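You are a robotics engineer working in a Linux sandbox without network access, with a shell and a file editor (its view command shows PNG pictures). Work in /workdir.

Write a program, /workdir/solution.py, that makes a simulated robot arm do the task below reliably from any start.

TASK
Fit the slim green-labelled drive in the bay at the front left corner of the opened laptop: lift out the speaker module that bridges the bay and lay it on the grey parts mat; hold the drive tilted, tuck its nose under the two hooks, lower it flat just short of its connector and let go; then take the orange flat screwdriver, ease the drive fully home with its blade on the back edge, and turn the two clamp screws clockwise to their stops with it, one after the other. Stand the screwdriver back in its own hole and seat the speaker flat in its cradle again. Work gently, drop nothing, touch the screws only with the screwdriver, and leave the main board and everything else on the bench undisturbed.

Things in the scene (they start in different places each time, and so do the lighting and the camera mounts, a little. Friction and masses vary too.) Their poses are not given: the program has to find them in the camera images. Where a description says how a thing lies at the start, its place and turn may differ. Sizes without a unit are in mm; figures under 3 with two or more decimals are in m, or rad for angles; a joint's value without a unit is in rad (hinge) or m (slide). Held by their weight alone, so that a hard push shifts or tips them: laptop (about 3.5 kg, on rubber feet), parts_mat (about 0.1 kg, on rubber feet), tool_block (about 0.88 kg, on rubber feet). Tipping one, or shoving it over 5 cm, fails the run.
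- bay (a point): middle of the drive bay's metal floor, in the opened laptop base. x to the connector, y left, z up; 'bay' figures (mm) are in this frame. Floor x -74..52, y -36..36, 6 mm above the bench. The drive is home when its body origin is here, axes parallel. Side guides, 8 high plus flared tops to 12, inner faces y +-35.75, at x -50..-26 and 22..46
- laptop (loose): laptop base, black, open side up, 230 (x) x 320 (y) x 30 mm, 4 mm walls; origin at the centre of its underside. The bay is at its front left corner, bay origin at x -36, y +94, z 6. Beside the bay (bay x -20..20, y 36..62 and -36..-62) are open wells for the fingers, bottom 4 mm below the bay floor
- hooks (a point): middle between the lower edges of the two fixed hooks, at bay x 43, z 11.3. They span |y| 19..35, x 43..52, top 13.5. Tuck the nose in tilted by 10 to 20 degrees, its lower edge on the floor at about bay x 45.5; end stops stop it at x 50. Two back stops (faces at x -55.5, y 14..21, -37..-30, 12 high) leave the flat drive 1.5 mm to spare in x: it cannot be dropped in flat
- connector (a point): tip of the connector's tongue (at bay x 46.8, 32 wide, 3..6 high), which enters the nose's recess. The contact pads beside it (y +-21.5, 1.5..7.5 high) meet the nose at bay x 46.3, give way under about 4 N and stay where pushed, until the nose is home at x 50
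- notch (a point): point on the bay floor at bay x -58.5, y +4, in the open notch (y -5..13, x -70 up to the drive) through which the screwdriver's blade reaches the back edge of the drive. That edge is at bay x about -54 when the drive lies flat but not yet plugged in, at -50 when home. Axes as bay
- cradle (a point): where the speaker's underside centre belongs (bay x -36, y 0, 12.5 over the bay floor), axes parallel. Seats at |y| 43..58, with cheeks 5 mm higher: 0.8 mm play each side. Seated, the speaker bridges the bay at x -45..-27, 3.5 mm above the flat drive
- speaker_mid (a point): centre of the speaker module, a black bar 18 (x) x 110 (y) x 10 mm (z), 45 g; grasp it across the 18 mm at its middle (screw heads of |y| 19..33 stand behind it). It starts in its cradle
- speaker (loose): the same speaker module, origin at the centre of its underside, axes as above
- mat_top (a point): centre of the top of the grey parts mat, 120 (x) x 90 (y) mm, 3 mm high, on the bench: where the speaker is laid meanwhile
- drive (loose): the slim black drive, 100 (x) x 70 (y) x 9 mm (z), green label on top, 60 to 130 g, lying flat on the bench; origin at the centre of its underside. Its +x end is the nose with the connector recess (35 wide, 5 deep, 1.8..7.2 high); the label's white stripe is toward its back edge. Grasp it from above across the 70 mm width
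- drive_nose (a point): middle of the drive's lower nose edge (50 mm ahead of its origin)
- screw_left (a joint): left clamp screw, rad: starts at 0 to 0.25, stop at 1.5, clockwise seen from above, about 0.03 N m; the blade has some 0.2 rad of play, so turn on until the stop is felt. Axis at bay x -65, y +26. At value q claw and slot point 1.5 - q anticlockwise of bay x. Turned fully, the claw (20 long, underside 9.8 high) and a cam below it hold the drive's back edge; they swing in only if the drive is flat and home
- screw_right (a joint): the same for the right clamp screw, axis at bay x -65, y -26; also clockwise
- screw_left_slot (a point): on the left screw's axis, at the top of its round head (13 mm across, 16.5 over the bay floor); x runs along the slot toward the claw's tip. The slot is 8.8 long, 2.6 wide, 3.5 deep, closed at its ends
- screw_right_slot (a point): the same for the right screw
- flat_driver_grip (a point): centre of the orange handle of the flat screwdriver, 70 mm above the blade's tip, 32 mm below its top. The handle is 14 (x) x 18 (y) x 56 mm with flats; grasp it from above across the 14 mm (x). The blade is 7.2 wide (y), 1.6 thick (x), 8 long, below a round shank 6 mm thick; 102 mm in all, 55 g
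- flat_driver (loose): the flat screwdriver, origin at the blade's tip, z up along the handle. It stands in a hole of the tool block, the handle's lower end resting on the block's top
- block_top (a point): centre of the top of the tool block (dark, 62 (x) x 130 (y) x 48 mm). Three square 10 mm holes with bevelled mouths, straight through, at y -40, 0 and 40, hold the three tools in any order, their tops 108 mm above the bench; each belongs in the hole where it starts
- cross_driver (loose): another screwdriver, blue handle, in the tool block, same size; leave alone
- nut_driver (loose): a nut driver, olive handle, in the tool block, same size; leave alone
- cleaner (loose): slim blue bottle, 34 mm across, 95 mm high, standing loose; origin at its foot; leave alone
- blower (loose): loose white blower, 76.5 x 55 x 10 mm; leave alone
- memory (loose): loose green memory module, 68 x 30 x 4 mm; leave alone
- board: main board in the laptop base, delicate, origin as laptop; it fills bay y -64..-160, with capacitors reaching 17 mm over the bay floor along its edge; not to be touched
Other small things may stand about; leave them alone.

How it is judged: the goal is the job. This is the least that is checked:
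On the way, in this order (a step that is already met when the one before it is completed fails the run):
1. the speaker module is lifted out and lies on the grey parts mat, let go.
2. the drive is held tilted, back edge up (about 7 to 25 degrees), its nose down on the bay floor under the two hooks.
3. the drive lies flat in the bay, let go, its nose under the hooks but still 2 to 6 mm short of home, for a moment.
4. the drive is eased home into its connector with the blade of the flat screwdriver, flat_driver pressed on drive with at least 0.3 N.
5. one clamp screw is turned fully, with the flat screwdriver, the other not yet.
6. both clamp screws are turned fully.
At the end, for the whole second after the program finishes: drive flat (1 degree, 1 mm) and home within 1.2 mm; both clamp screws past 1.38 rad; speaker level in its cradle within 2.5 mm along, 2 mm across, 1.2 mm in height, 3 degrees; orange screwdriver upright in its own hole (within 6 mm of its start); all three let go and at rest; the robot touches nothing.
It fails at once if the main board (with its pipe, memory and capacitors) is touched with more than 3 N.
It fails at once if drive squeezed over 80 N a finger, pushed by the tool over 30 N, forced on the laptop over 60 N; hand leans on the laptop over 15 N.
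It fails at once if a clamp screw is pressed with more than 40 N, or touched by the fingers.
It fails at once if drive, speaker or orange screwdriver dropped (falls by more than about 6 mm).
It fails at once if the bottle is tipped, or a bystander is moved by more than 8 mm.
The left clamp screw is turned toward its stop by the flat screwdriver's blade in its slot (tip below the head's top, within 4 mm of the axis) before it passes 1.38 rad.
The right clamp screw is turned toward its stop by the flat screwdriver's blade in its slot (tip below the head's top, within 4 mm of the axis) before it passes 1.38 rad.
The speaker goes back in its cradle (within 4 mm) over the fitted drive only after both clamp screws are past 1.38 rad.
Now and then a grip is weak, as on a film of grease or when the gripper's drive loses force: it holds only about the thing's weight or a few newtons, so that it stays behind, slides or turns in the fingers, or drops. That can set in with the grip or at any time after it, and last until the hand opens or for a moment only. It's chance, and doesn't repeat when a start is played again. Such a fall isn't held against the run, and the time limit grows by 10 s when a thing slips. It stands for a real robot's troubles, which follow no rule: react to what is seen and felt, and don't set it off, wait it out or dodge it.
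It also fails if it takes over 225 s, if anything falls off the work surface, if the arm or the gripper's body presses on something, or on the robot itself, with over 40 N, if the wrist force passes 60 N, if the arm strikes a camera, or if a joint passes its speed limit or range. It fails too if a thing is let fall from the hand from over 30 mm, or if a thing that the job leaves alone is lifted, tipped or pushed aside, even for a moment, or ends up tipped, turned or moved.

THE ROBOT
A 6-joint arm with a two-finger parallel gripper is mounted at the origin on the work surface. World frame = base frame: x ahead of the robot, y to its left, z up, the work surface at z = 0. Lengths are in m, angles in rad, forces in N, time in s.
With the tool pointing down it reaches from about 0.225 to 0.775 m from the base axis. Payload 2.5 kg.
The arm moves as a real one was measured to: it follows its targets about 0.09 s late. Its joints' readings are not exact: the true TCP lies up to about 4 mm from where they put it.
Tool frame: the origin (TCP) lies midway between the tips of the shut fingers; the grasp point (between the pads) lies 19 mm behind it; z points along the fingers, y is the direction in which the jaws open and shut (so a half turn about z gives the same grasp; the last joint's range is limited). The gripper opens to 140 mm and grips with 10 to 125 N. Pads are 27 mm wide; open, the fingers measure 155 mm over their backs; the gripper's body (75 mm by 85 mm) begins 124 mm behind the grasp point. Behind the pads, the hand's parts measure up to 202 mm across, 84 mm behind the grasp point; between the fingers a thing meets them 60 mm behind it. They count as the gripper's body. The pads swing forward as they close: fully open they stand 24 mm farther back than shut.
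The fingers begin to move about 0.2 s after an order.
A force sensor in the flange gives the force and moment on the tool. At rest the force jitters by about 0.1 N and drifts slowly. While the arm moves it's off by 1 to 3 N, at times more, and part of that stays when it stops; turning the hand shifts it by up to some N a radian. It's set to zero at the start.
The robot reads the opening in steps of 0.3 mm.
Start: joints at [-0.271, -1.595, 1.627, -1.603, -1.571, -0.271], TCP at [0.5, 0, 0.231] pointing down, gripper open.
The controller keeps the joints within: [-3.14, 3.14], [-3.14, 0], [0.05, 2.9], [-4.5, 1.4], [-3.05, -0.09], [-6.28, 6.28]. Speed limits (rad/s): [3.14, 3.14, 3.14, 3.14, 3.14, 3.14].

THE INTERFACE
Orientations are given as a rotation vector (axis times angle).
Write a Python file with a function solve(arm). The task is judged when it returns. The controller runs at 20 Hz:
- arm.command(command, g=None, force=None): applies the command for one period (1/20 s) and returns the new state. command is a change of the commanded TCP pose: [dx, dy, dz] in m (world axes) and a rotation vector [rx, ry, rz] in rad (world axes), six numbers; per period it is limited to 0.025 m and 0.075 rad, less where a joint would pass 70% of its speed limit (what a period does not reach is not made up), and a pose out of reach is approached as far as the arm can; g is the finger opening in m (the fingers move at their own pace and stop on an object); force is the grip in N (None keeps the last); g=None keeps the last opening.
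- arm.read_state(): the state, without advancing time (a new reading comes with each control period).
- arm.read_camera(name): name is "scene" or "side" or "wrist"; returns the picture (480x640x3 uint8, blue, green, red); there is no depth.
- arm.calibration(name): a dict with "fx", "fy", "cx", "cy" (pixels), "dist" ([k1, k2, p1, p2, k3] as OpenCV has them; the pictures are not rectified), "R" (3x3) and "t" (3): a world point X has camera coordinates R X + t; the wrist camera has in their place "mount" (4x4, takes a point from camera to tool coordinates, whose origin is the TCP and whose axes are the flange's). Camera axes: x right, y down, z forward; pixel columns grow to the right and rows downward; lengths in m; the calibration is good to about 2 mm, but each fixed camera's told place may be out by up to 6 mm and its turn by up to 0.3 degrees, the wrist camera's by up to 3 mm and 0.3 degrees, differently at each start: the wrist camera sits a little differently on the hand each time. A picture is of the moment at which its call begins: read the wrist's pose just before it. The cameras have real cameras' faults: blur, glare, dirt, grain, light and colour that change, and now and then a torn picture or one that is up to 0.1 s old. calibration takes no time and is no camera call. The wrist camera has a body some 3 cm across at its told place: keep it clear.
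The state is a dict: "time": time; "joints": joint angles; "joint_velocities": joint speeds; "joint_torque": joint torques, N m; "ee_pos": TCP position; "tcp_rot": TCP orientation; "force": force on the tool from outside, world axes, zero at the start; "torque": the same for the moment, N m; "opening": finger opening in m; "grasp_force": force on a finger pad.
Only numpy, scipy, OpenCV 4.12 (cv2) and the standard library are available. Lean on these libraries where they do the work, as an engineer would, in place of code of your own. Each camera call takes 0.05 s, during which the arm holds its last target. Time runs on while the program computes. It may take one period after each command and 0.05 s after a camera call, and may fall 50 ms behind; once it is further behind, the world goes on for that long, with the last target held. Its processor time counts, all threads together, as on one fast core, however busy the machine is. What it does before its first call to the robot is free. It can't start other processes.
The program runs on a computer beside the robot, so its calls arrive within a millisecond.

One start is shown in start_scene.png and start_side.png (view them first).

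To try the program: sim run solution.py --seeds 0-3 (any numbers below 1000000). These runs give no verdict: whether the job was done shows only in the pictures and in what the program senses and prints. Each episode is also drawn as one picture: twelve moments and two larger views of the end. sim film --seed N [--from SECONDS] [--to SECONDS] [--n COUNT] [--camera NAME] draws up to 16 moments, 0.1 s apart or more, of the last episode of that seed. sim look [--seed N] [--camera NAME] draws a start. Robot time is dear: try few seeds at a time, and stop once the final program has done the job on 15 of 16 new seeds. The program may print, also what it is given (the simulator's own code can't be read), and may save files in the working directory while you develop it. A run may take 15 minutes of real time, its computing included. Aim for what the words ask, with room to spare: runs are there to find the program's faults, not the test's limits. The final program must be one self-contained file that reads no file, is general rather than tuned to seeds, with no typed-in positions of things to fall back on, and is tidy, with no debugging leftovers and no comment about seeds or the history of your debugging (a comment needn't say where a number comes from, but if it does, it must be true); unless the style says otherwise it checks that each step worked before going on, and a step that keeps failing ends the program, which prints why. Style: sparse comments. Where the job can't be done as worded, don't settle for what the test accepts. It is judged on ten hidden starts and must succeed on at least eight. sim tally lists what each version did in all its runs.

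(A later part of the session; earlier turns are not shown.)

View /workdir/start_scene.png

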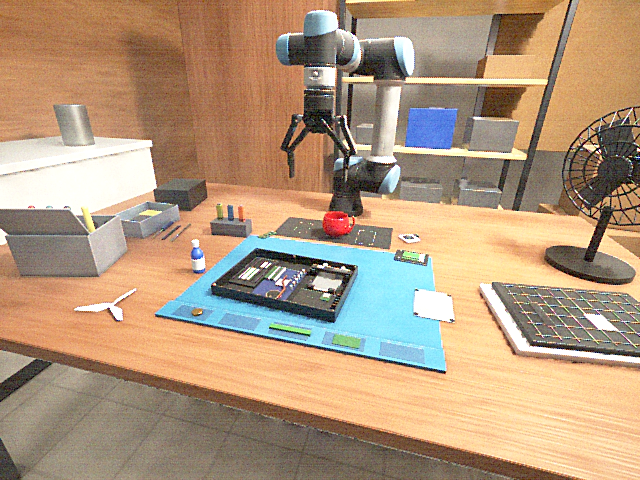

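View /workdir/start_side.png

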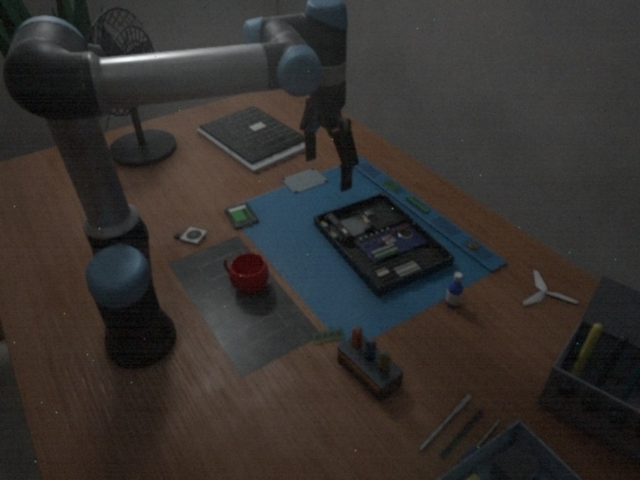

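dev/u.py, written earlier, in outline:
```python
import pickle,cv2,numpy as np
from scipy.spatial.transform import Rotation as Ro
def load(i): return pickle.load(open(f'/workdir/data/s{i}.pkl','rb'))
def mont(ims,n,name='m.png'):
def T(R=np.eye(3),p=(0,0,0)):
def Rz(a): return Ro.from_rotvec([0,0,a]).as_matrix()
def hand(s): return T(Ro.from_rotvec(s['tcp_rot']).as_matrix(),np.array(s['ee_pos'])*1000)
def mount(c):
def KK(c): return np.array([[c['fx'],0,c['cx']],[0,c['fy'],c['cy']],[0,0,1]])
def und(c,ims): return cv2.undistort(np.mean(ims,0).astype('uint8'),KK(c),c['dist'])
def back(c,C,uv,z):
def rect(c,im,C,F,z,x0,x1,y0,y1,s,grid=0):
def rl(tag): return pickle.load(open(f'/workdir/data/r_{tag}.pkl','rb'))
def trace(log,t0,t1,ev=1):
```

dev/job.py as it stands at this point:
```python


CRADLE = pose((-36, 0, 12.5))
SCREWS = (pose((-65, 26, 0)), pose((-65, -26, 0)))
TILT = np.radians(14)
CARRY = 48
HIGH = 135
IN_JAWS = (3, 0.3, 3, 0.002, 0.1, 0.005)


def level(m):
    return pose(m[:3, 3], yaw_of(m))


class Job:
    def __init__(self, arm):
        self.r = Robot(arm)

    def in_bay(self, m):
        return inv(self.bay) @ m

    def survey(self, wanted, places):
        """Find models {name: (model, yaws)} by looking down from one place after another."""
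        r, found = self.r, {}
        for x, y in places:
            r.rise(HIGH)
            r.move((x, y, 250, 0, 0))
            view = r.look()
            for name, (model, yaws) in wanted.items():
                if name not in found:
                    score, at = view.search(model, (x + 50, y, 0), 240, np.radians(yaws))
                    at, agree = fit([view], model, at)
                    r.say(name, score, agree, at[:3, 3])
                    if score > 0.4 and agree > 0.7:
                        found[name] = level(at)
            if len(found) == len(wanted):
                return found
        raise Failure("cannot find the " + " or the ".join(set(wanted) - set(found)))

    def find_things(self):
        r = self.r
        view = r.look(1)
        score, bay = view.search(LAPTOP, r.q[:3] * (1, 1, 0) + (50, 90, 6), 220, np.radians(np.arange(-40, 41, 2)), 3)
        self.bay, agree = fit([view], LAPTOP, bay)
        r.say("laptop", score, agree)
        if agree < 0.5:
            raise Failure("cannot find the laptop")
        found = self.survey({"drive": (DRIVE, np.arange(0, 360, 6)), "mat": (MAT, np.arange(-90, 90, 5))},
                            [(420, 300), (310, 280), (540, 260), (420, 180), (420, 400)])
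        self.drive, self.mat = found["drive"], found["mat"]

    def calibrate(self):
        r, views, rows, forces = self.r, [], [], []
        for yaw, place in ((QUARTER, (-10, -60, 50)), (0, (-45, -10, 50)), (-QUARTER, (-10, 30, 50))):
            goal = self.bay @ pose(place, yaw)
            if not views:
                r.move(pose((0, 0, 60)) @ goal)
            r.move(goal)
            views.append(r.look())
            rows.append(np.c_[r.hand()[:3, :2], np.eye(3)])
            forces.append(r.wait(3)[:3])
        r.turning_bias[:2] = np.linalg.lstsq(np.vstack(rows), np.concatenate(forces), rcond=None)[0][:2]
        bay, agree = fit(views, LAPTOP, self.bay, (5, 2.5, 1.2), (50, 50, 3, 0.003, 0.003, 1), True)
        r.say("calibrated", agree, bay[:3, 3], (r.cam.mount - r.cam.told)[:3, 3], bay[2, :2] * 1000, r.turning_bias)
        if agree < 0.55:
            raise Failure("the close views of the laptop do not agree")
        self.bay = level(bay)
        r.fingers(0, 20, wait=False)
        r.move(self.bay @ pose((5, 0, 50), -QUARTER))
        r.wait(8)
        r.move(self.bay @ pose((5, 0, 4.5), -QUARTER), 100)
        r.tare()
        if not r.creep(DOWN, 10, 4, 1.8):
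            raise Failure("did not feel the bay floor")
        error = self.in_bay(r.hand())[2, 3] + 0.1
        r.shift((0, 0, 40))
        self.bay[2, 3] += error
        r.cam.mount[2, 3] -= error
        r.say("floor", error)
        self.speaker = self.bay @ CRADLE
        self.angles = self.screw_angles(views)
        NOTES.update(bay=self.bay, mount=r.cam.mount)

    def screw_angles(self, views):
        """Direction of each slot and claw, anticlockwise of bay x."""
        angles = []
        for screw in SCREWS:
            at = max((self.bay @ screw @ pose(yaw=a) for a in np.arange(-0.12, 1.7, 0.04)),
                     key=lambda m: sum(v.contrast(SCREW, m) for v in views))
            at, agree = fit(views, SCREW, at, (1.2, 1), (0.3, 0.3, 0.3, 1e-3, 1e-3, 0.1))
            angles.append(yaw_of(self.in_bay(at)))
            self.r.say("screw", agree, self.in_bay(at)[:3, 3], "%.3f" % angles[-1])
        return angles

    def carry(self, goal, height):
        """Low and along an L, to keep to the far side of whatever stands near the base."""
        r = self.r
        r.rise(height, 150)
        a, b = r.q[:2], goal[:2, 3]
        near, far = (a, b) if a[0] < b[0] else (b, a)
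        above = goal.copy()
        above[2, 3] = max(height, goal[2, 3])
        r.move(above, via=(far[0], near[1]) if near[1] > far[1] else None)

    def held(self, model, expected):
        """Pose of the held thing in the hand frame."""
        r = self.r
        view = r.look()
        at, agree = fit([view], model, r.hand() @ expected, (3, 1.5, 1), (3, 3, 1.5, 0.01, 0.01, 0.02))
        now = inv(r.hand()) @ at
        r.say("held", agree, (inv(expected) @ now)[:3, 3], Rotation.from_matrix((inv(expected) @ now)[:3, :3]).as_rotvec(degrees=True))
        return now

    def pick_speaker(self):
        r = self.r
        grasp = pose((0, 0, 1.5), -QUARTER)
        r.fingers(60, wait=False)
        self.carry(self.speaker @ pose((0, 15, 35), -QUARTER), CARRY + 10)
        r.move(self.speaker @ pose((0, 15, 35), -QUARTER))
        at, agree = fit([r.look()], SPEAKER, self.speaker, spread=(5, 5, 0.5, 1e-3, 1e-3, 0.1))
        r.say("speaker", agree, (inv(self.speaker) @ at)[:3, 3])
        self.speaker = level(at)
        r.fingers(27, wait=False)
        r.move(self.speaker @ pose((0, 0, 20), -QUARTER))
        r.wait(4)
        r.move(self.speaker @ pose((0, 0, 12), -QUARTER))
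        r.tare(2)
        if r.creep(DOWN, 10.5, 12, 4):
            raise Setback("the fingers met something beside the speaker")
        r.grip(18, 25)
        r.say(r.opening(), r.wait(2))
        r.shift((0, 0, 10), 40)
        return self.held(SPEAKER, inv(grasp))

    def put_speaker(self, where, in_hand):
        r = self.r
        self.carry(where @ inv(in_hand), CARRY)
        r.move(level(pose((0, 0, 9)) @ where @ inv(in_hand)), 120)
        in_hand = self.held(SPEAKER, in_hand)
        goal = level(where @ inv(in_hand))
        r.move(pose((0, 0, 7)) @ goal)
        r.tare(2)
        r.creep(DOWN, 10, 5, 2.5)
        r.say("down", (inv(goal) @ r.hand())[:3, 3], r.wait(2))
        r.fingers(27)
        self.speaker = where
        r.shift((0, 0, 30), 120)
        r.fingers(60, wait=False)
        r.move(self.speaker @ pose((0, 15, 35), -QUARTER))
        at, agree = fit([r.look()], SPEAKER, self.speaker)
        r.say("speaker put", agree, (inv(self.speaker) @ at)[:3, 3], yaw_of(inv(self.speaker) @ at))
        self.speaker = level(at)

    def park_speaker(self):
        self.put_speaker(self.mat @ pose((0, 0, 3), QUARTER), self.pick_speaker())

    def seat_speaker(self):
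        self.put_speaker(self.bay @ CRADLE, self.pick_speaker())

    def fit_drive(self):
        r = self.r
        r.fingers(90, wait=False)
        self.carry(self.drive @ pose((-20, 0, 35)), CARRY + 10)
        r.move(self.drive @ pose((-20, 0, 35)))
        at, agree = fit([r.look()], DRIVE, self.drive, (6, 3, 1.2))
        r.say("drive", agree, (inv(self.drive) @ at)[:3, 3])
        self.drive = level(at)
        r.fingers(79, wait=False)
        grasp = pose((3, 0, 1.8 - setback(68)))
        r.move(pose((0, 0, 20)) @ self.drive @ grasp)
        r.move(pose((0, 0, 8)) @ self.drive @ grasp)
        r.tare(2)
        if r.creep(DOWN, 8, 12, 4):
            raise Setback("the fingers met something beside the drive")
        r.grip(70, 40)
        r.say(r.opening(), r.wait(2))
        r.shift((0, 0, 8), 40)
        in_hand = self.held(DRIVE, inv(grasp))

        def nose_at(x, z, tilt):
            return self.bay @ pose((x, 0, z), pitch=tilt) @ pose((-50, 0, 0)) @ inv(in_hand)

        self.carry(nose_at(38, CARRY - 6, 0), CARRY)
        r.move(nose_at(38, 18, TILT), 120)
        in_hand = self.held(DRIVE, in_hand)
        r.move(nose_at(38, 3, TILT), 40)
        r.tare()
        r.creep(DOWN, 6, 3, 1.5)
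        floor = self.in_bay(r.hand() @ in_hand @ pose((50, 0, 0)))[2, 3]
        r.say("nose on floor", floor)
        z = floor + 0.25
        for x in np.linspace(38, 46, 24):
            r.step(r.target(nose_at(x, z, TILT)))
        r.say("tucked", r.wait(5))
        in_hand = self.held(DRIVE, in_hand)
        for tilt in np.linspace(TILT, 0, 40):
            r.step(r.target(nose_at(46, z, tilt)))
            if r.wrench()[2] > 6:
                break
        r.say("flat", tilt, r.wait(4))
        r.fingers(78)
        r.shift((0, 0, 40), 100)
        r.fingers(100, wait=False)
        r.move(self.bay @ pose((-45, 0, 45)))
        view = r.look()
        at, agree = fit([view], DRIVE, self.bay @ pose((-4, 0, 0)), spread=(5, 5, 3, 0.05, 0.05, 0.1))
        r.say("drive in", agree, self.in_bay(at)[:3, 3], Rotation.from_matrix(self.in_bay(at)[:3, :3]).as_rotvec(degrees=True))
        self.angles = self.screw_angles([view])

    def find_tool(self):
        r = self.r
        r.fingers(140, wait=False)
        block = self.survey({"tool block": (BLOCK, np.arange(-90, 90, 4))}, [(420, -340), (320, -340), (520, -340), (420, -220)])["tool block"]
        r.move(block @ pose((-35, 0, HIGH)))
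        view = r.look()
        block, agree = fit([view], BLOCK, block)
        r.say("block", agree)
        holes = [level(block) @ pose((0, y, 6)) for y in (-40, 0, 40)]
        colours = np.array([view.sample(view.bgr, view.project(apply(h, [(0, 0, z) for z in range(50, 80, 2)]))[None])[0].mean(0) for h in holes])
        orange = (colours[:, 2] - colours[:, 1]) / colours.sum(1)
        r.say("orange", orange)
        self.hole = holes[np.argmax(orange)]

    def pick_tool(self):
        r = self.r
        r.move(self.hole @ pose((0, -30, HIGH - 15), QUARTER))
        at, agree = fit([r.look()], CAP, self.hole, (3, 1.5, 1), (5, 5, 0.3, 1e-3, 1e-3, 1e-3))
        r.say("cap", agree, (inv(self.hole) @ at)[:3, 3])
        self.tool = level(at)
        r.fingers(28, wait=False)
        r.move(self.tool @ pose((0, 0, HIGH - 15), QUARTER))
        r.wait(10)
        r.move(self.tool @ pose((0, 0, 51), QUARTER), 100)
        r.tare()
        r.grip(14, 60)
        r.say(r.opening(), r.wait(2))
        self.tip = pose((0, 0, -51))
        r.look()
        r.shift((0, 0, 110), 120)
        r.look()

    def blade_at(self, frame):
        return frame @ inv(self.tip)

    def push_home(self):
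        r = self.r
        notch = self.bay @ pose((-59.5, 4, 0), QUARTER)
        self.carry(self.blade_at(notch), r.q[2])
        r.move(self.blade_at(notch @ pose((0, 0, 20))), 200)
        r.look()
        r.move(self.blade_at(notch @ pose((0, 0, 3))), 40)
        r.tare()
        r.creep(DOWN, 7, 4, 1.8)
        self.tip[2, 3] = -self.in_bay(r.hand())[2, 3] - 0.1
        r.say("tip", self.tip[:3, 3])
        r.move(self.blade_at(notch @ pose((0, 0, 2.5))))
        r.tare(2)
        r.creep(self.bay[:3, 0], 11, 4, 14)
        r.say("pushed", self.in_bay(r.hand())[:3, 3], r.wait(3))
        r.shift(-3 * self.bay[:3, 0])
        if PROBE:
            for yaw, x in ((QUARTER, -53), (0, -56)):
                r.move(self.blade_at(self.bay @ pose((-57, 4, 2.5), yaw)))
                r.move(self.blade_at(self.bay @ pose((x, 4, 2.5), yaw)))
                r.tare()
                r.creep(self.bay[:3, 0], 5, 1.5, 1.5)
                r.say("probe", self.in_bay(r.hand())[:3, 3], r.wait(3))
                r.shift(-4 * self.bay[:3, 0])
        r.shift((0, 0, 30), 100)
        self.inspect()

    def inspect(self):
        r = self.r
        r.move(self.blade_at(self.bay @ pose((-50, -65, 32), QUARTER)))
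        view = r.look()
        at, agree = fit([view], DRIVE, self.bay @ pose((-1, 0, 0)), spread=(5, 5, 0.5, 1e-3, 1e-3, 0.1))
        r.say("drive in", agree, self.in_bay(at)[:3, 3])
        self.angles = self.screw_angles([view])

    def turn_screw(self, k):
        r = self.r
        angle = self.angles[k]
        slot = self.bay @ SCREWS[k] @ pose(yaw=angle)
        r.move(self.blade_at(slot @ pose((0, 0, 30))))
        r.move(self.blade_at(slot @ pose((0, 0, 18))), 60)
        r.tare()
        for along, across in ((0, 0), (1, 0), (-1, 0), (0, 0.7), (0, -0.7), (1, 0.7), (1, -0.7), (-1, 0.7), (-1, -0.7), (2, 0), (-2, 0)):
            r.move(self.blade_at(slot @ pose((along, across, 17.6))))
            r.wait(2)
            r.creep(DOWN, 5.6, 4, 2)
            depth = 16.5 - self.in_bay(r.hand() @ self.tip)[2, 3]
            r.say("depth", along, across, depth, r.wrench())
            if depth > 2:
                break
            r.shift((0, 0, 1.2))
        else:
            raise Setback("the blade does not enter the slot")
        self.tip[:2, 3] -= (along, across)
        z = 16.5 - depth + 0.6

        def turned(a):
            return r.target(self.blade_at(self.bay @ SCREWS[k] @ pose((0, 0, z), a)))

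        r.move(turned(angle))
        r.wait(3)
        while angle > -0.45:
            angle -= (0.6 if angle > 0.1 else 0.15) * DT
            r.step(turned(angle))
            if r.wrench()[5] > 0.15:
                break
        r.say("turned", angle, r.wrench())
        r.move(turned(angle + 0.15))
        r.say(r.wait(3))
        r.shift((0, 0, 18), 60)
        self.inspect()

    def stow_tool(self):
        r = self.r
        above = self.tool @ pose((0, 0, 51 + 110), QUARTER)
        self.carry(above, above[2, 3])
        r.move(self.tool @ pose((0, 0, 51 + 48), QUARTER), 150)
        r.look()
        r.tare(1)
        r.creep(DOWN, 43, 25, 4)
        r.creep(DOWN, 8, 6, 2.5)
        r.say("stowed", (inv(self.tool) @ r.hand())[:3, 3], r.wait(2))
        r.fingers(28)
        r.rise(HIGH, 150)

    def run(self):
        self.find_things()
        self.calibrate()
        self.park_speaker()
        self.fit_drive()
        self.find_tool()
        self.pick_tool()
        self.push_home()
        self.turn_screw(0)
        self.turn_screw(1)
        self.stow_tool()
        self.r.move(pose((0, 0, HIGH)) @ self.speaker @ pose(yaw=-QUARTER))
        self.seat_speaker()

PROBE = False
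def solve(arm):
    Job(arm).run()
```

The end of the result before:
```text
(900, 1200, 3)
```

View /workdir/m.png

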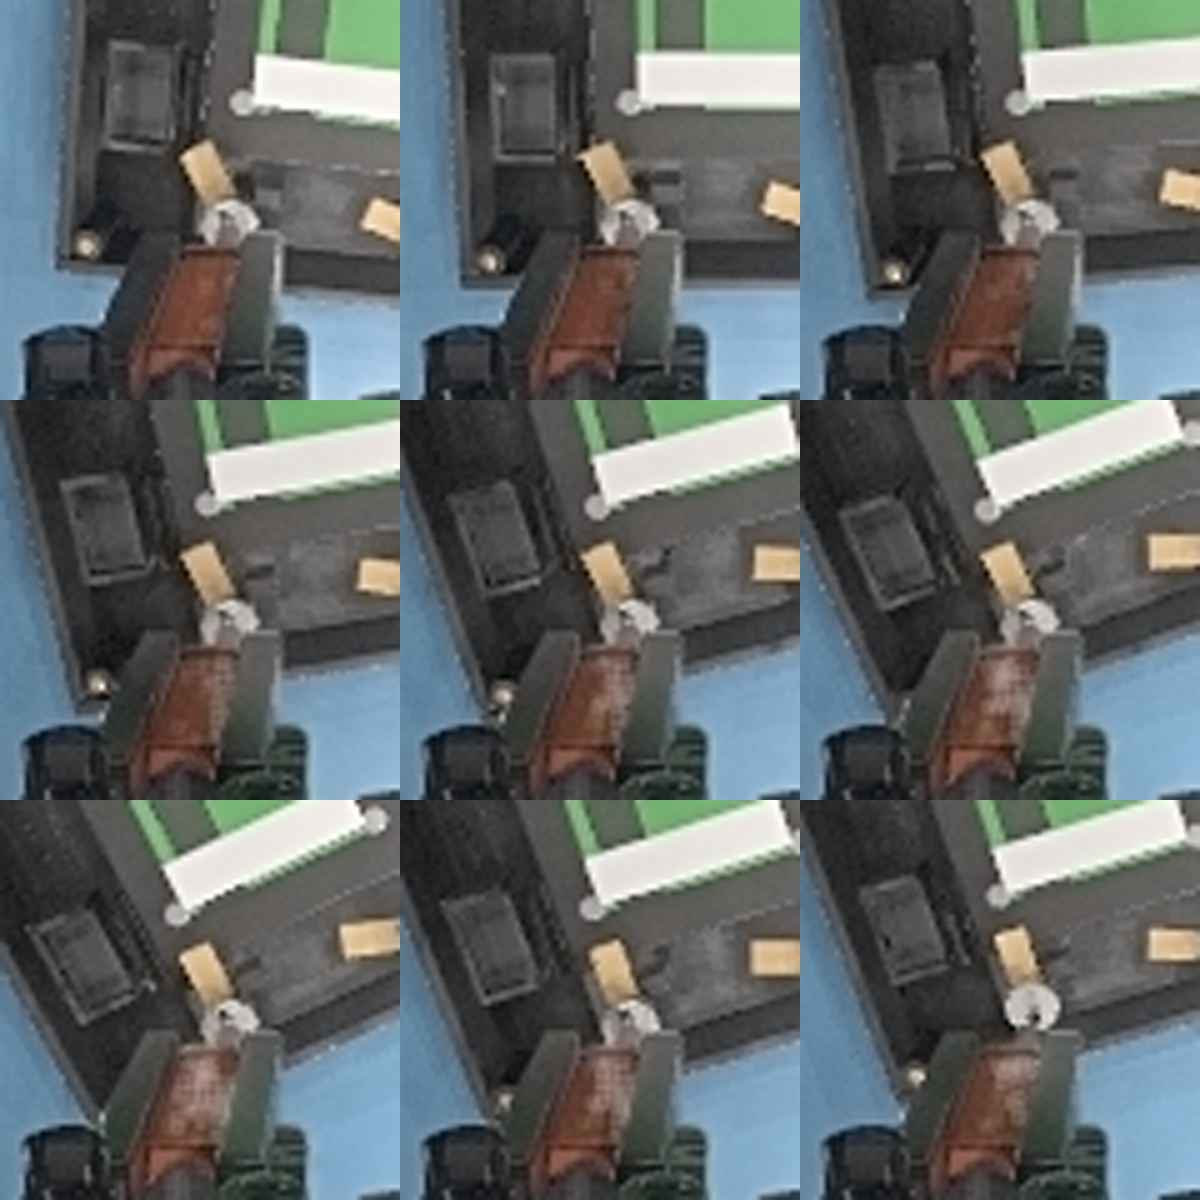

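```bash
cd /workdir/dev; python3 - <<'E'
s=open('job.py').read()
s=s.replace("while angle > -0.45:","while angle > -0.95:").replace("(0.6 if angle > 0.1 else 0.15)","(0.7 if angle > -0.2 else 0.2)").replace("r.wrench()[5] > 0.15","r.wrench()[5] > 0.1").replace("angle + 0.15","max(angle + 0.5, -0.1)")
s=s.replace("self.hole @ pose((0, -30, HIGH - 15), QUARTER)","self.hole @ pose((-22, -84, HIGH - 15), QUARTER)")
s=s.replace('''        r.move(self.tool @ pose((0, 0, 51), QUARTER), 100)
''','''        NOTES['inhand'] = []
        for dx, dz, p in ((0,0,0),(0, 12, 0), (0, 28, 0), (3, 0, 0), (0, 5, 0.1), (0, 5, -0.1), (0,15,.25),(0,15,-.25)):
            r.move(self.tool @ pose((0, 0, 70 + dz), QUARTER) @ pose((dx, 0, 0), pitch=p) @ pose((0, 0, -19)), 100)
            r.grip(14, 60)
            ih = inv(r.hand()) @ self.tool @ pose(yaw=QUARTER)
            r.shift((0, 0, 10)); v = r.look(); r.shift((0, 0, -9.8)); r.wait(3)
            NOTES['inhand'].append((ih, v.bgr.astype('float16'), v.hand))
            r.fingers(28)
        r.move(self.tool @ pose((0, 0, 51), QUARTER), 100)
''').replace("PROBE = False","PROBE = True")
open('job_x.py','w').write(s)
E
cat vis.py models.py rob.py job_x.py rec.py | sed 's/\[-60:\]/[-30:]/' > run.py; cd ..; sim run dev/run.py --seeds 24 | tee o.txt; cd dev;  python3 -W ignore -c "
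from u import *
import re
o=open('../o.txt').read()
c,log,ims,N=rl(re.findall('tag (\d+)',o)[0])
for t in re.findall('([\d.]+) turned',o): t=float(t); trace(log,t-2.5,t+.6,2); print()
out=[]
for ih,im,h in N['inhand']:
    a=cv2.resize(np.clip(im[235:345,230:320],0,255).astype('uint8'),None,fx=5,fy=5,interpolation=cv2.INTER_CUBIC)
    P=np.array([[x,y,z,1] for x,y,z in[(3.6,0,0),(9,5,42),(9,-5,42),(9,5,98),(9,-5,98)]+[(6.5*np.cos(t),6.5*np.sin(t),102) for t in np.arange(0,6.28,.5)]])
    p=(KK(c)@(np.linalg.inv(N['mount'])@np.diag([1,-1,-1,1])@ih@P.T)[:3]).T; p=(p[:,:2]/p[:,2:]-(230,235)+.5)*5-.5
    for q in p: cv2.circle(a,tuple(np.round(q).astype(int).tolist()),1,(0,255,0),-1)
    out.append(a)
mont(out,4)
"
```

View /workdir/m.png

```text
seed 24: ran (144.33 s, 0.78 s of it while the program computed)
  peaks (forces smoothed over 0.04 s; joint_speed as a share of its limit): {'wrist_N': 9.4, 'joint_speed': 0.56}
  printed:
    0.2 laptop 0.60938287 0.873217115689382
    2.4 drive 0.8071424 0.8518518518518519 [545.11 307.1    2.55]
    2.4 mat 0.8414272 1.0 [380.04 279.75  -0.87]
    10.2 calibrated 0.7976190476190477 [558.37  19.56   7.41] [-2.69  3.75 -0.44] [ 2.85 -3.29] [-1.37 -0.08  0.  ]
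    14.1 floor -0.4171675436126888
    14.1 screw 0.8292682926829268 [-64.97  26.94  -0.19] 1.349
    14.1 screw 0.6097560975609756 [-65.09 -25.95  -0.37] 1.394
    15.5 speaker 0.6447368421052632 [ 0.79 -0.07  0.29]
    18.2 16.334999999999997 [-3.39  0.46  5.38  0.13  1.27  0.27]
    19.0 held 1.0 [-0.19 -0.85  1.92] [-0.1  -0.08 -0.32]
    22.2 held 1.0 [ 0.13 -0.32  0.4 ] [-0.24 -0.05 -0.21]
    23.4 down [0.01 0.01 4.67] [-1.38 -1.1   3.85 -0.26  0.58  0.01]
    25.0 speaker put 0.9605263157894737 [0.19 0.98 1.89] 0.007116003271632116
    28.1 drive 0.7777777777777778 [ 4.87 -3.07 -1.94]
    30.5 67.41900000000001 [-0.15  0.21  4.14  0.03  0.04  0.02]
    31.2 held 0.6688741721854304 [ 0.19 -0.02  0.13] [-0.34  0.05 -0.27]
    34.5 held 0.847682119205298 [-0.02  0.17 -0.71] [0.64 0.22 0.1 ]
    36.9 nose on floor -0.9358840783679634
    38.4 tucked [-4.73 -0.46  2.99 -0.08  1.57  0.  ]
    38.8 held 0.847682119205298 [-0.11  0.08 -0.26] [ 0.42 -0.22 -0.04]
    41.0 flat 0.0 [-0.87 -0.19  4.98 -0.09  0.68  0.01]
    43.0 drive in 0.8095238095238095 [-3.61 -0.48  0.16] [ 0.51 -0.    0.24]
    43.0 screw 0.8292682926829268 [-64.72  26.69   0.04] 1.357
    43.0 screw 1.0 [-64.78 -26.06  -0.07] 1.413
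    46.0 tool block 0.85763377 1.0 [ 532.69 -425.98    1.82]
    47.4 block 1.0
    47.4 orange [ 0.09  0.02 -0.08]
    49.5 cap 0.9 [-0.41  0.1  -0.08]
    72.0 12.771 [-0.2   0.53  1.71  0.06  0.08  0.  ]
    79.9 tip [  0.     0.   -50.82]
    83.4 pushed [-49.7    4.07  52.73] [-8.12 -0.17  1.49 -0.04  3.01  0.01]
    86.2 probe [-50.71   4.02  53.17] [-0.66  0.47 -0.07 -0.02  0.21 -0.  ]
    90.8 probe [-53.37   4.02  53.15] [-1.08 -0.09 -0.21 -0.03  0.41  0.01]
    93.6 drive in 0.6825396825396826 [-0.23 -0.97  0.74]
    93.6 screw 0.7560975609756098 [-65.28  26.55   0.07] 1.352
    93.6 screw 0.5365853658536586 [-65.4  -26.89   0.15] 1.362
    96.5 depth 0 0 3.5804086523584715 [-0.99  0.    4.05  0.08  0.3  -0.01]
    102.6 turned -0.9526742533194453 [0.26 0.02 0.44 0.13 0.18 0.01]
    103.7 [ 0.52 -0.1  -0.13  0.01  0.   -0.03]
    106.5 drive in 0.6878306878306878 [-0.23 -0.97  0.76]
    106.5 screw 0.7317073170731707 [-64.03  25.92  -0.04] -0.094
    106.5 screw 0.5365853658536586 [-65.41 -26.89   0.15] 1.361
    109.1 depth 0 0 3.574355310584288 [-1.38  0.74  4.34  0.07  0.29 -0.03]
    115.3 turned -0.9543163932648479 [-0.11 -0.18 -0.44 -0.16  0.13  0.  ]
    116.4 [ 0.39  0.76  0.03 -0.02  0.01 -0.05]
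    119.2 drive in 0.6931216931216931 [-0.24 -0.97  0.78]
    119.2 screw 0.7560975609756098 [-64.04  25.92  -0.04] -0.094
    119.2 screw 0.7073170731707317 [-64.53 -26.1   -0.01] -0.089
    126.3 stowed [ 0.02 -0.02 51.09] [-0.02  0.15  1.67  0.17  0.12 -0.01]
    132.8 speaker 0.9473684210526315 [ 0.07 -0.05 -0.16]
    135.6 16.334999999999997 [-0.45 -0.29  2.77 -0.1   0.2   0.04]
    136.4 held 1.0 [-0.17 -0.56  1.86] [-0.15 -0.06 -0.4 ]
    139.7 held 1.0 [-0.36 -0.39  1.47] [-0.23 -0.06  0.15]
    141.1 down [0.28 0.15 3.16] [ 0.22  0.6   1.08  0.23 -0.11 -0.02]
    142.7 speaker put 0.7236842105263158 [0.09 0.25 3.17] 0.009204420295027865
    tag 321639
seed 24 drawn, picture: /workdir/pics/film_12_24.png
1 run
100.15 [493.25  45.48  71.27] [ 0.07 -0.06  0.07] j6 0.262 [-0.2  1.1 -0.6] [0.112 0.028 0.022] 12.8 58.8
100.25 [493.25  45.48  71.27] [ 0.07 -0.06  0.07] j6 0.282 [-0.4  1.2 -0.2] [0.142 0.006 0.006] 12.8 58.8
100.35 [493.27  45.48  71.28] [ 0.05 -0.06  0.06] j6 0.302 [ 0.2  0.9 -0.2] [ 0.144 -0.045  0.017] 12.8 58.8
100.45 [493.26  45.48  71.28] [ 0.05 -0.06  0.06] j6 0.322 [ 0.4  1.  -0.7] [ 0.101  0.017 -0.005] 12.8 58.8
100.55 [493.25  45.48  71.27] [ 0.06 -0.06  0.07] j6 0.342 [ 0.8  1.2 -1.1] [0.098 0.014 0.024] 12.8 58.8
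100.65 [493.25  45.48  71.27] [ 0.06 -0.06  0.07] j6 0.362 [ 0.2  0.7 -0.7] [0.1   0.025 0.028] 12.8 58.8
100.75 [493.27  45.49  71.28] [ 0.04 -0.07  0.06] j6 0.382 [-0.1  1.3 -0.9] [ 0.138 -0.081  0.025] 12.8 58.8
100.85 [493.27  45.49  71.28] [ 0.04 -0.07  0.06] j6 0.402 [ 0.3  1.6 -0.4] [ 0.161 -0.053  0.017] 12.8 58.8
100.95 [493.26  45.48  71.27] [ 0.05 -0.06  0.06] j6 0.422 [-0.1  1.8 -0.3] [0.138 0.026 0.044] 12.8 58.8
101.05 [493.25  45.48  71.28] [ 0.06 -0.06  0.06] j6 0.442 [-0.1  1.  -0.4] [0.124 0.025 0.036] 12.8 58.8
101.15 [493.25  45.49  71.28] [ 0.06 -0.07  0.06] j6 0.462 [-0.3  1.1 -0.3] [0.136 0.013 0.055] 12.8 58.8
101.25 [493.23  45.48  71.27] [ 0.09 -0.06  0.07] j6 0.482 [-0.3  1.5 -0.1] [0.103 0.114 0.033] 12.8 58.8
101.35 [493.22  45.48  71.26] [ 0.1  -0.06  0.07] j6 0.502 [-0.5  1.6 -0.2] [0.109 0.151 0.035] 12.8 58.8
101.45 [493.22  45.48  71.26] [ 0.1  -0.06  0.07] j6 0.522 [ 0.1  1.3 -0.4] [0.112 0.142 0.04 ] 12.8 58.8
101.55 [493.25  45.49  71.28] [ 0.06 -0.07  0.06] j6 0.542 [ 0.1  1.6 -0.8] [ 0.139 -0.001  0.028] 12.8 58.9
101.65 [493.26  45.49  71.27] [ 0.05 -0.07  0.06] j6 0.562 [ 0.2  1.6 -0.7] [ 0.147 -0.013  0.047] 12.8 58.9
101.75 [493.27  45.49  71.28] [ 0.04 -0.07  0.06] j6 0.582 [ 0.4  1.  -0.8] [ 0.151 -0.026  0.042] 12.8 58.9
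101.85 [493.27  45.5   71.28] [ 0.04 -0.08  0.06] j6 0.602 [ 0.8  1.2 -0.7] [ 0.179 -0.102  0.065] 12.8 58.9
101.95 [493.29  45.5   71.29] [ 0.02 -0.08  0.05] j6 0.622 [ 0.6  1.7 -1.2] [ 0.16  -0.148  0.049] 12.8 58.8
102.05 [493.3   45.5   71.29] [ 0.01 -0.08  0.04] j6 0.642 [ 0.9  1.5 -0.5] [ 0.174 -0.144  0.045] 12.8 58.8
102.15 [493.28  45.49  71.28] [ 0.03 -0.08  0.05] j6 0.662 [ 0.5  1.2 -0.7] [ 0.147 -0.056  0.024] 12.8 58.8
102.25 [493.27  45.49  71.28] [ 0.04 -0.07  0.06] j6 0.682 [-0.   1.6 -0.4] [0.13  0.003 0.045] 12.8 58.8
102.35 [493.24  45.49  71.28] [ 0.07 -0.07  0.06] j6 0.702 [ 0.1  1.5 -0.8] [0.119 0.054 0.034] 12.8 58.8
102.45 [493.23  45.48  71.27] [ 0.08 -0.06  0.06] j6 0.722 [-0.   2.  -0.2] [0.13  0.142 0.027] 12.8 58.8
102.55 [493.22  45.48  71.26] [ 0.1  -0.06  0.07] j6 0.742 [-0.4  1.8 -0.2] [0.121 0.148 0.032] 12.8 58.9
102.65 [493.21  45.48  71.27] [ 0.1  -0.06  0.07] j6 0.760 [-0.4  1.8  0.2] [0.133 0.166 0.038] 12.8 58.9
102.75 [493.21  45.48  71.27] [ 0.1  -0.06  0.07] j6 0.749 [-0.8  2.  -0.3] [0.133 0.169 0.02 ] 12.8 58.9
102.85 [493.21  45.48  71.27] [ 0.1  -0.06  0.07] j6 0.693 [-0.1  1.7 -0. ] [0.133 0.178 0.024] 12.8 58.9
102.95 [493.23  45.49  71.27] [ 0.09 -0.07  0.07] j6 0.601 [ 0.2  1.4 -0.7] [0.139 0.039 0.008] 12.8 58.9
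103.05 [493.27  45.49  71.29] [ 0.04 -0.07  0.05] j6 0.483 [ 1.1  1.5 -0.1] [ 0.159 -0.005 -0.007] 12.8 58.9
103.15 [493.26  45.48  71.28] [ 0.05 -0.06  0.05] j6 0.353 [-0.2  1.1  0.1] [0.119 0.066 0.003] 12.8 58.8

112.80 [493.45  -6.65  71.32] [-0.02  0.07  0.03] j6 0.147 [ 0.3  0.4 -1.3] [-0.201 -0.24   0.02 ] 12.8 58.8
112.90 [493.44  -6.65  71.31] [-0.02  0.07  0.03] j6 0.167 [ 0.6 -0.1 -0.6] [-0.21  -0.187  0.   ] 12.8 58.8
113.00 [493.44  -6.65  71.32] [-0.02  0.07  0.02] j6 0.187 [ 0.5  0.7 -0.5] [-0.181 -0.202  0.003] 12.8 58.8
113.10 [493.43  -6.65  71.32] [-0.01  0.07  0.03] j6 0.207 [ 0.2  0.7 -1.1] [-0.229 -0.145  0.004] 12.8 58.8
113.20 [493.42  -6.64  71.31] [0.   0.06 0.03] j6 0.227 [ 0.2  0.6 -0.9] [-0.196 -0.161  0.007] 12.8 58.8
113.30 [493.42  -6.64  71.31] [0.01 0.06 0.03] j6 0.247 [ 0.5  0.4 -1.2] [-0.218 -0.12  -0.002] 12.8 58.8
113.40 [493.4   -6.64  71.31] [0.02 0.06 0.04] j6 0.267 [ 0.7  0.  -1.1] [-0.214 -0.098  0.021] 12.8 58.8
113.50 [493.41  -6.65  71.31] [0.02 0.06 0.04] j6 0.287 [ 0.6  0.6 -0.5] [-0.179 -0.074  0.035] 12.8 58.8
113.60 [493.38  -6.65  71.29] [0.04 0.07 0.05] j6 0.307 [ 0.6  0.7 -0.4] [-0.218 -0.018  0.006] 12.8 58.8
113.70 [493.38  -6.64  71.3 ] [0.05 0.06 0.04] j6 0.327 [-0.4  0.3 -0.6] [-0.203  0.007  0.051] 12.8 58.8
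113.80 [493.38  -6.64  71.3 ] [0.05 0.06 0.04] j6 0.347 [-0.2  1.2 -0.4] [-0.22   0.024  0.039] 12.8 58.8
113.90 [493.35  -6.65  71.29] [0.08 0.07 0.06] j6 0.367 [-0.2  1.   0.1] [-0.21   0.096  0.006] 12.8 58.8
114.00 [493.35  -6.64  71.29] [0.08 0.06 0.06] j6 0.387 [ 0.   0.9 -0.7] [-0.19   0.088  0.024] 12.8 58.8
114.10 [493.35  -6.64  71.29] [0.08 0.06 0.06] j6 0.407 [-0.   0.6 -1. ] [-0.199  0.102  0.036] 12.8 58.8
114.20 [493.32  -6.65  71.28] [0.11 0.07 0.07] j6 0.427 [-0.3  0.7 -0.3] [-0.218  0.211  0.057] 12.8 58.9
114.30 [493.31  -6.65  71.28] [0.11 0.07 0.06] j6 0.447 [-0.5  0.9 -0.3] [-0.217  0.241  0.045] 12.8 58.9
114.40 [493.31  -6.64  71.28] [0.12 0.06 0.06] j6 0.467 [-0.2  0.6 -0.3] [-0.202  0.223  0.038] 12.8 58.9
114.50 [493.36  -6.63  71.29] [0.06 0.05 0.05] j6 0.487 [ 0.1  0.9 -1.2] [-0.176  0.045  0.049] 12.8 58.9
114.60 [493.38  -6.63  71.3 ] [0.05 0.05 0.05] j6 0.507 [ 0.2  0.3 -0.2] [-0.156  0.016  0.026] 12.8 58.9
114.70 [493.38  -6.63  71.3 ] [0.05 0.05 0.05] j6 0.527 [ 0.1  0.7 -0.8] [-0.164  0.005  0.054] 12.8 58.9
114.80 [493.4   -6.62  71.3 ] [0.03 0.04 0.04] j6 0.547 [ 0.9  0.8 -0.7] [-0.149 -0.092  0.023] 12.8 58.8
114.90 [493.41  -6.62  71.31] [0.02 0.04 0.04] j6 0.567 [ 1.   0.8 -0.7] [-0.136 -0.104  0.032] 12.8 58.8
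115.00 [493.41  -6.62  71.31] [0.02 0.04 0.04] j6 0.587 [ 0.7  0.4 -0.7] [-0.143 -0.114  0.052] 12.8 58.8
115.10 [493.39  -6.62  71.3 ] [0.03 0.04 0.05] j6 0.607 [ 0.8  0.7 -0.3] [-0.157 -0.055  0.027] 12.8 58.8
115.20 [493.39  -6.62  71.3 ] [0.04 0.04 0.04] j6 0.627 [ 0.5  0.6 -0.7] [-0.147 -0.029  0.059] 12.8 58.8
115.30 [493.37  -6.63  71.3 ] [0.05 0.05 0.05] j6 0.647 [-0.   0.8 -0.6] [-0.181  0.126  0.032] 12.8 58.8
115.40 [493.32  -6.64  71.29] [0.1  0.06 0.06] j6 0.656 [-0.3  0.5 -0.3] [-0.192  0.231  0.035] 12.8 58.9
115.50 [493.31  -6.64  71.28] [0.12 0.06 0.07] j6 0.622 [0.5 0.7 0. ] [-0.19   0.25   0.021] 12.8 58.9
115.60 [493.33  -6.63  71.28] [0.1  0.05 0.06] j6 0.546 [ 0.1  1.1 -0.6] [-0.166  0.097  0.022] 12.8 58.9
115.70 [493.39  -6.62  71.3 ] [0.03 0.04 0.04] j6 0.439 [ 0.2  1.  -0.5] [-0.153 -0.112  0.029] 12.8 58.9
115.80 [493.37  -6.64  71.3 ] [0.06 0.06 0.05] j6 0.314 [-0.3  0.2 -0.2] [-0.202  0.054  0.015] 12.8 58.9
```

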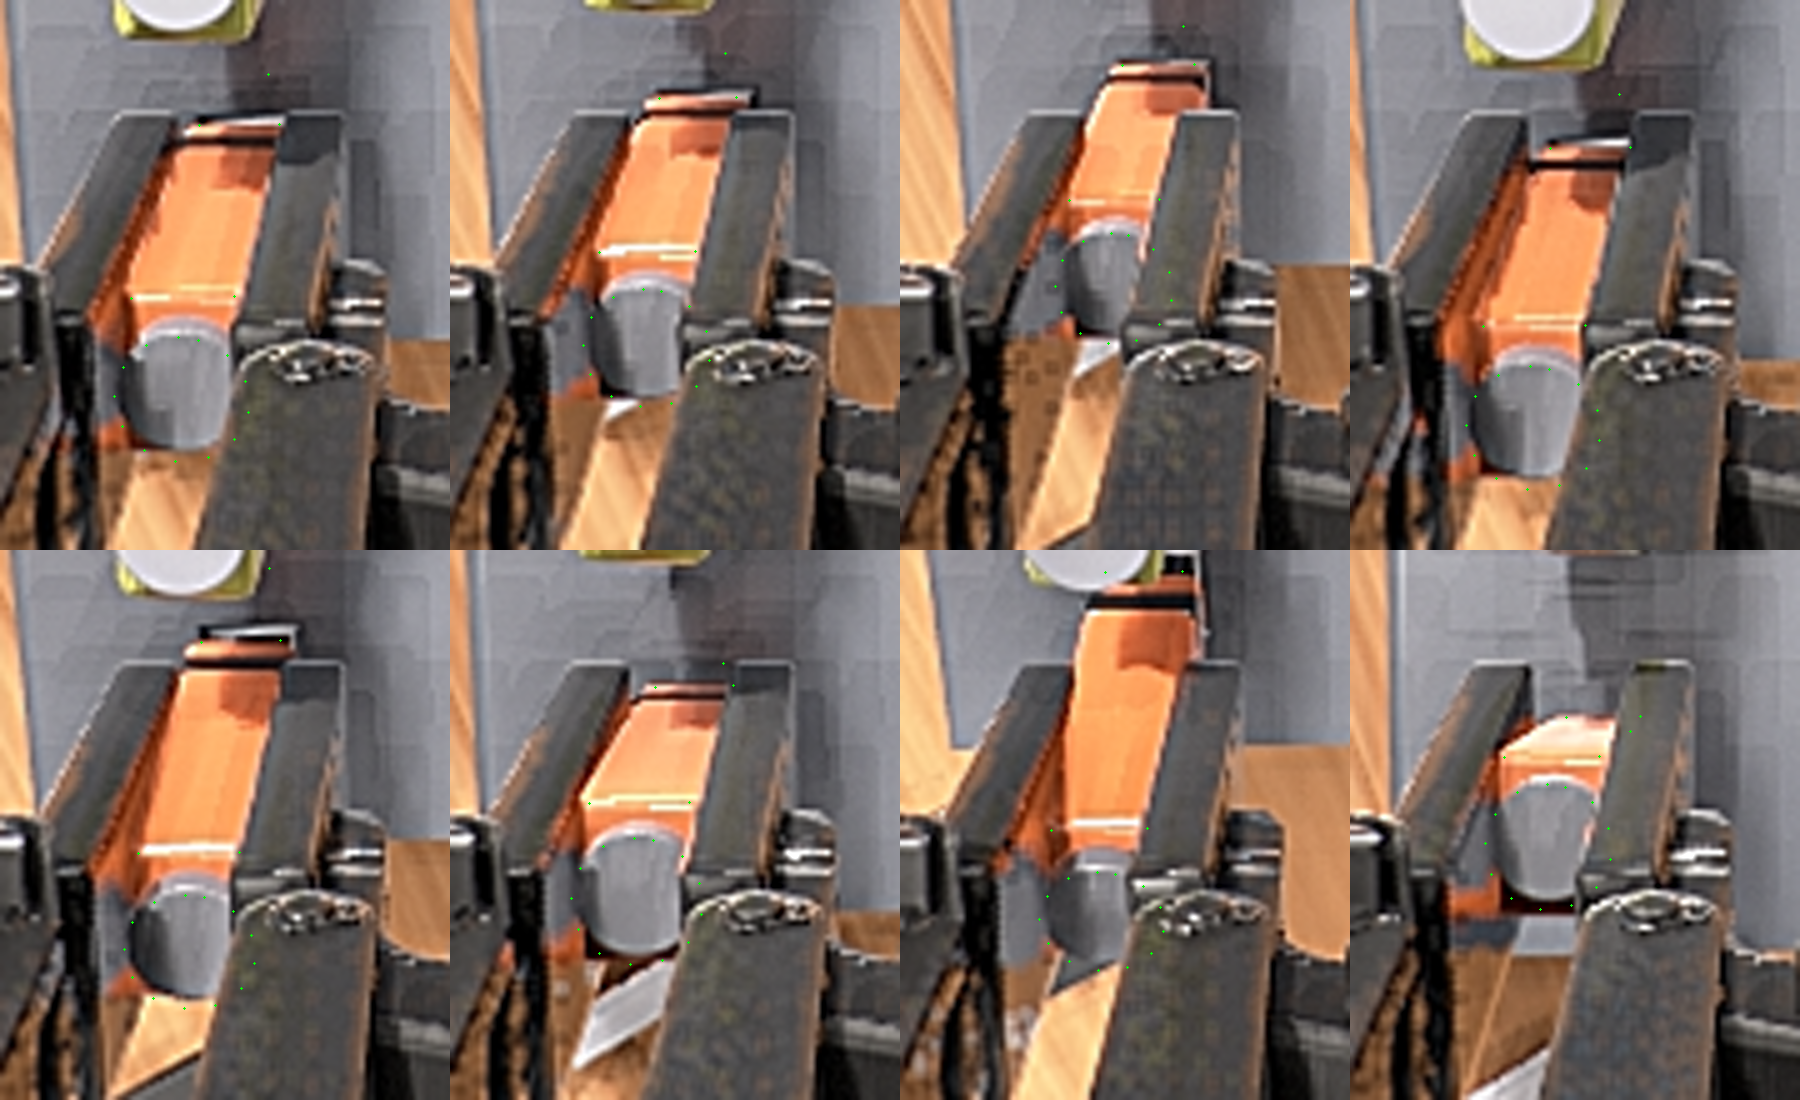

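```bash
cd /workdir/dev; cat > t2.py <<'E'
import sys
from u import rl,mont,hand
exec(open('vis.py').read()+open('models.py').read())
def views(tag):
    c,log,ims,N=rl(tag); cam=Camera(c); cam.mount=N['mount']
    return [View(cam,[im],hand(st),st['opening']*1000) for n,st,im in ims],[round(st['time'],1) for n,st,im in ims],N
def top(v,F,z,x0,x1,y0,y1,s):
    A=np.array([[0,-1/s,x1],[-1/s,0,y1],[0,0,z],[0,0,1]])
    return cv2.warpPerspective(np.clip(v.bgr*(.75+.25*v.clear[...,None]),0,255).astype('uint8'),v.cam.K@(v.to_camera()@F@A)[:3],(int((y1-y0)*s),int((x1-x0)*s)),flags=cv2.WARP_INVERSE_MAP|cv2.INTER_CUBIC)
if __name__=='__main__':
    V,T,N=views('321639'); print(T)
    V2,T2,N2=views('039413'); print(T2)
    o=[top(V[k],N['bay'],14,-80,-20,-60,60,7) for k,t in enumerate(T) if t>90 and t<120 or t>142]+[top(V2[k],N2['bay'],14,-80,-20,-60,60,7) for k,t in enumerate(T2) if 14<t<15 or 77<t<78]
    mont(o,2)
E
python3 t2.py
```

View /workdir/m.png

```text
[18.8, 22.1, 24.8, 27.9, 31.1, 34.4, 38.6, 42.8, 45.9, 47.2, 49.4, 52.8, 55.0, 57.2, 59.6, 62.0, 64.3, 66.9, 69.6, 72.3, 74.1, 77.8, 93.5, 106.3, 119.0, 123.0, 132.7, 136.2, 139.5, 142.6]
[0.1, 2.2, 5.0, 7.3, 9.7, 14.6, 18.1, 21.1, 24.1, 26.8, 29.9, 33.4, 37.6, 41.8, 45.6, 46.9, 49.1, 52.4, 54.2, 57.7, 64.9, 77.4, 89.4, 93.3, 102.4, 105.9, 108.9, 112.4]
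```

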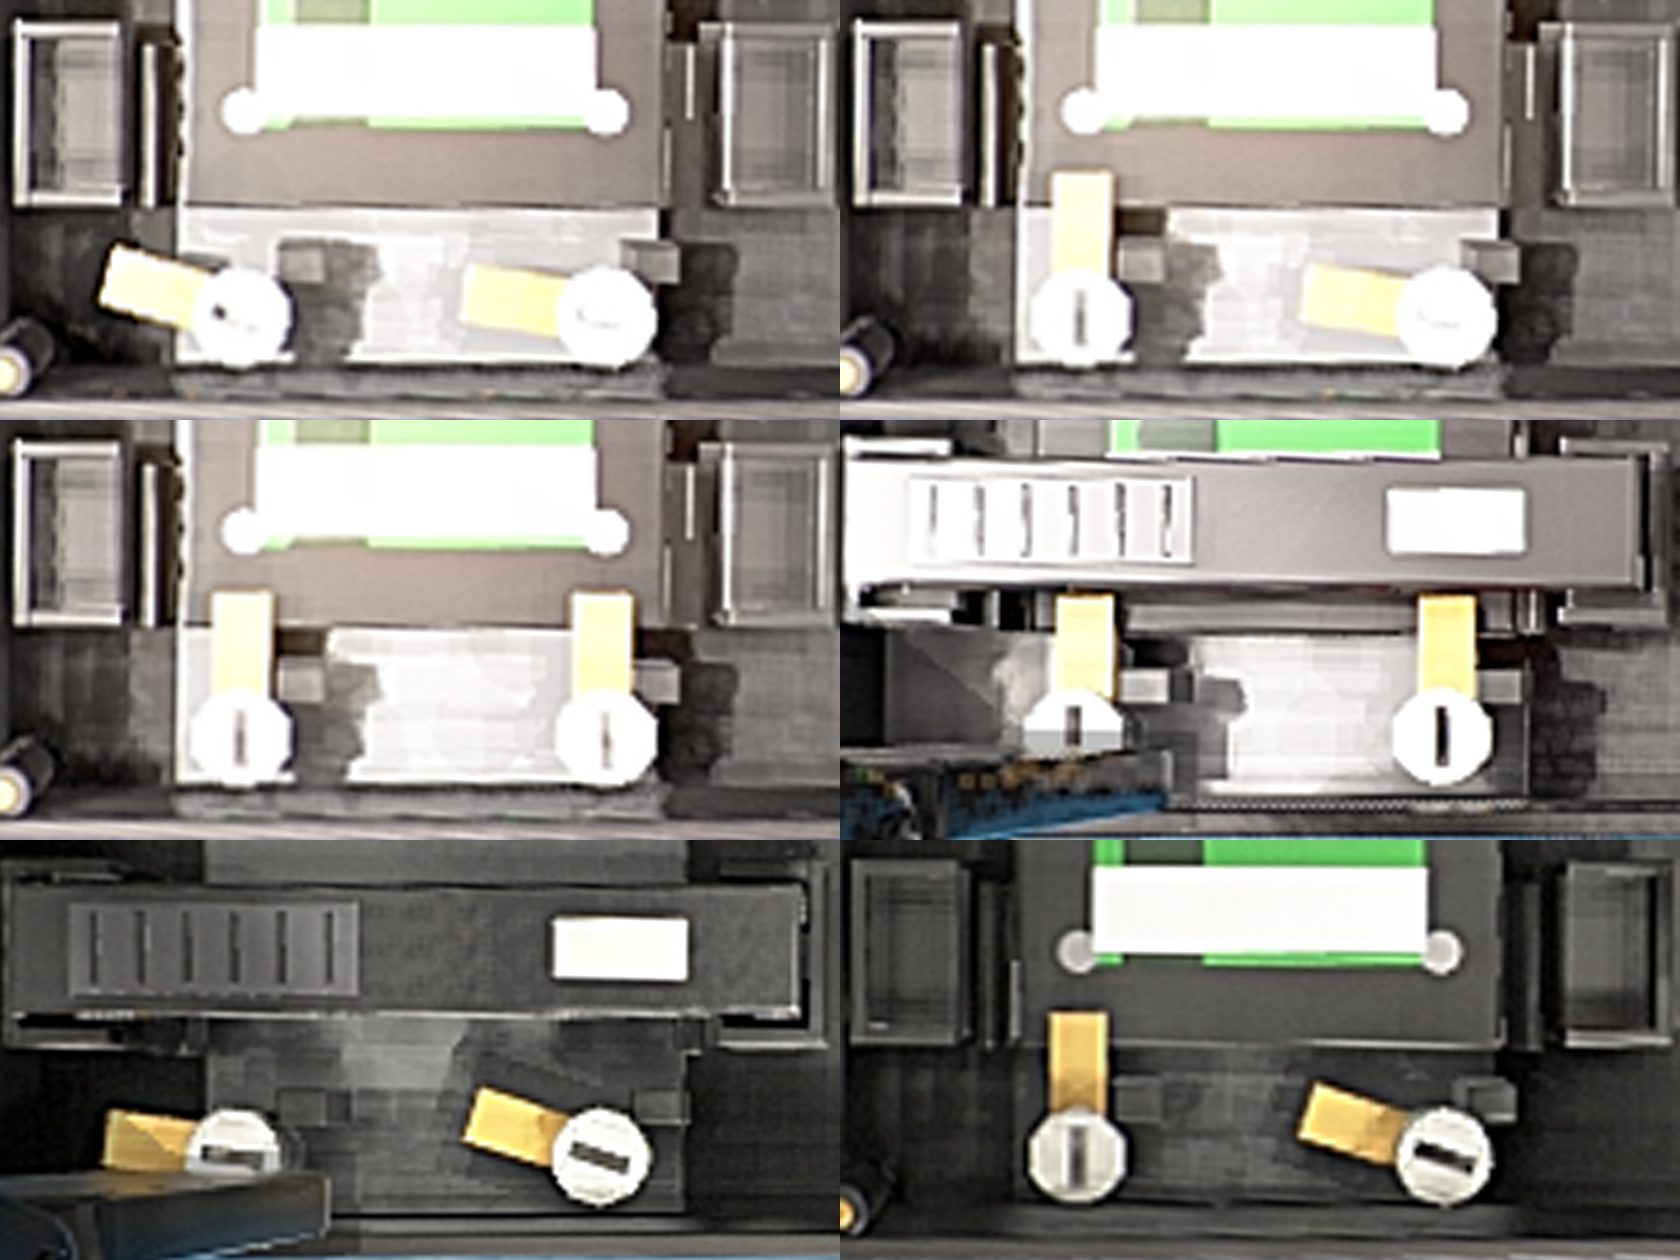

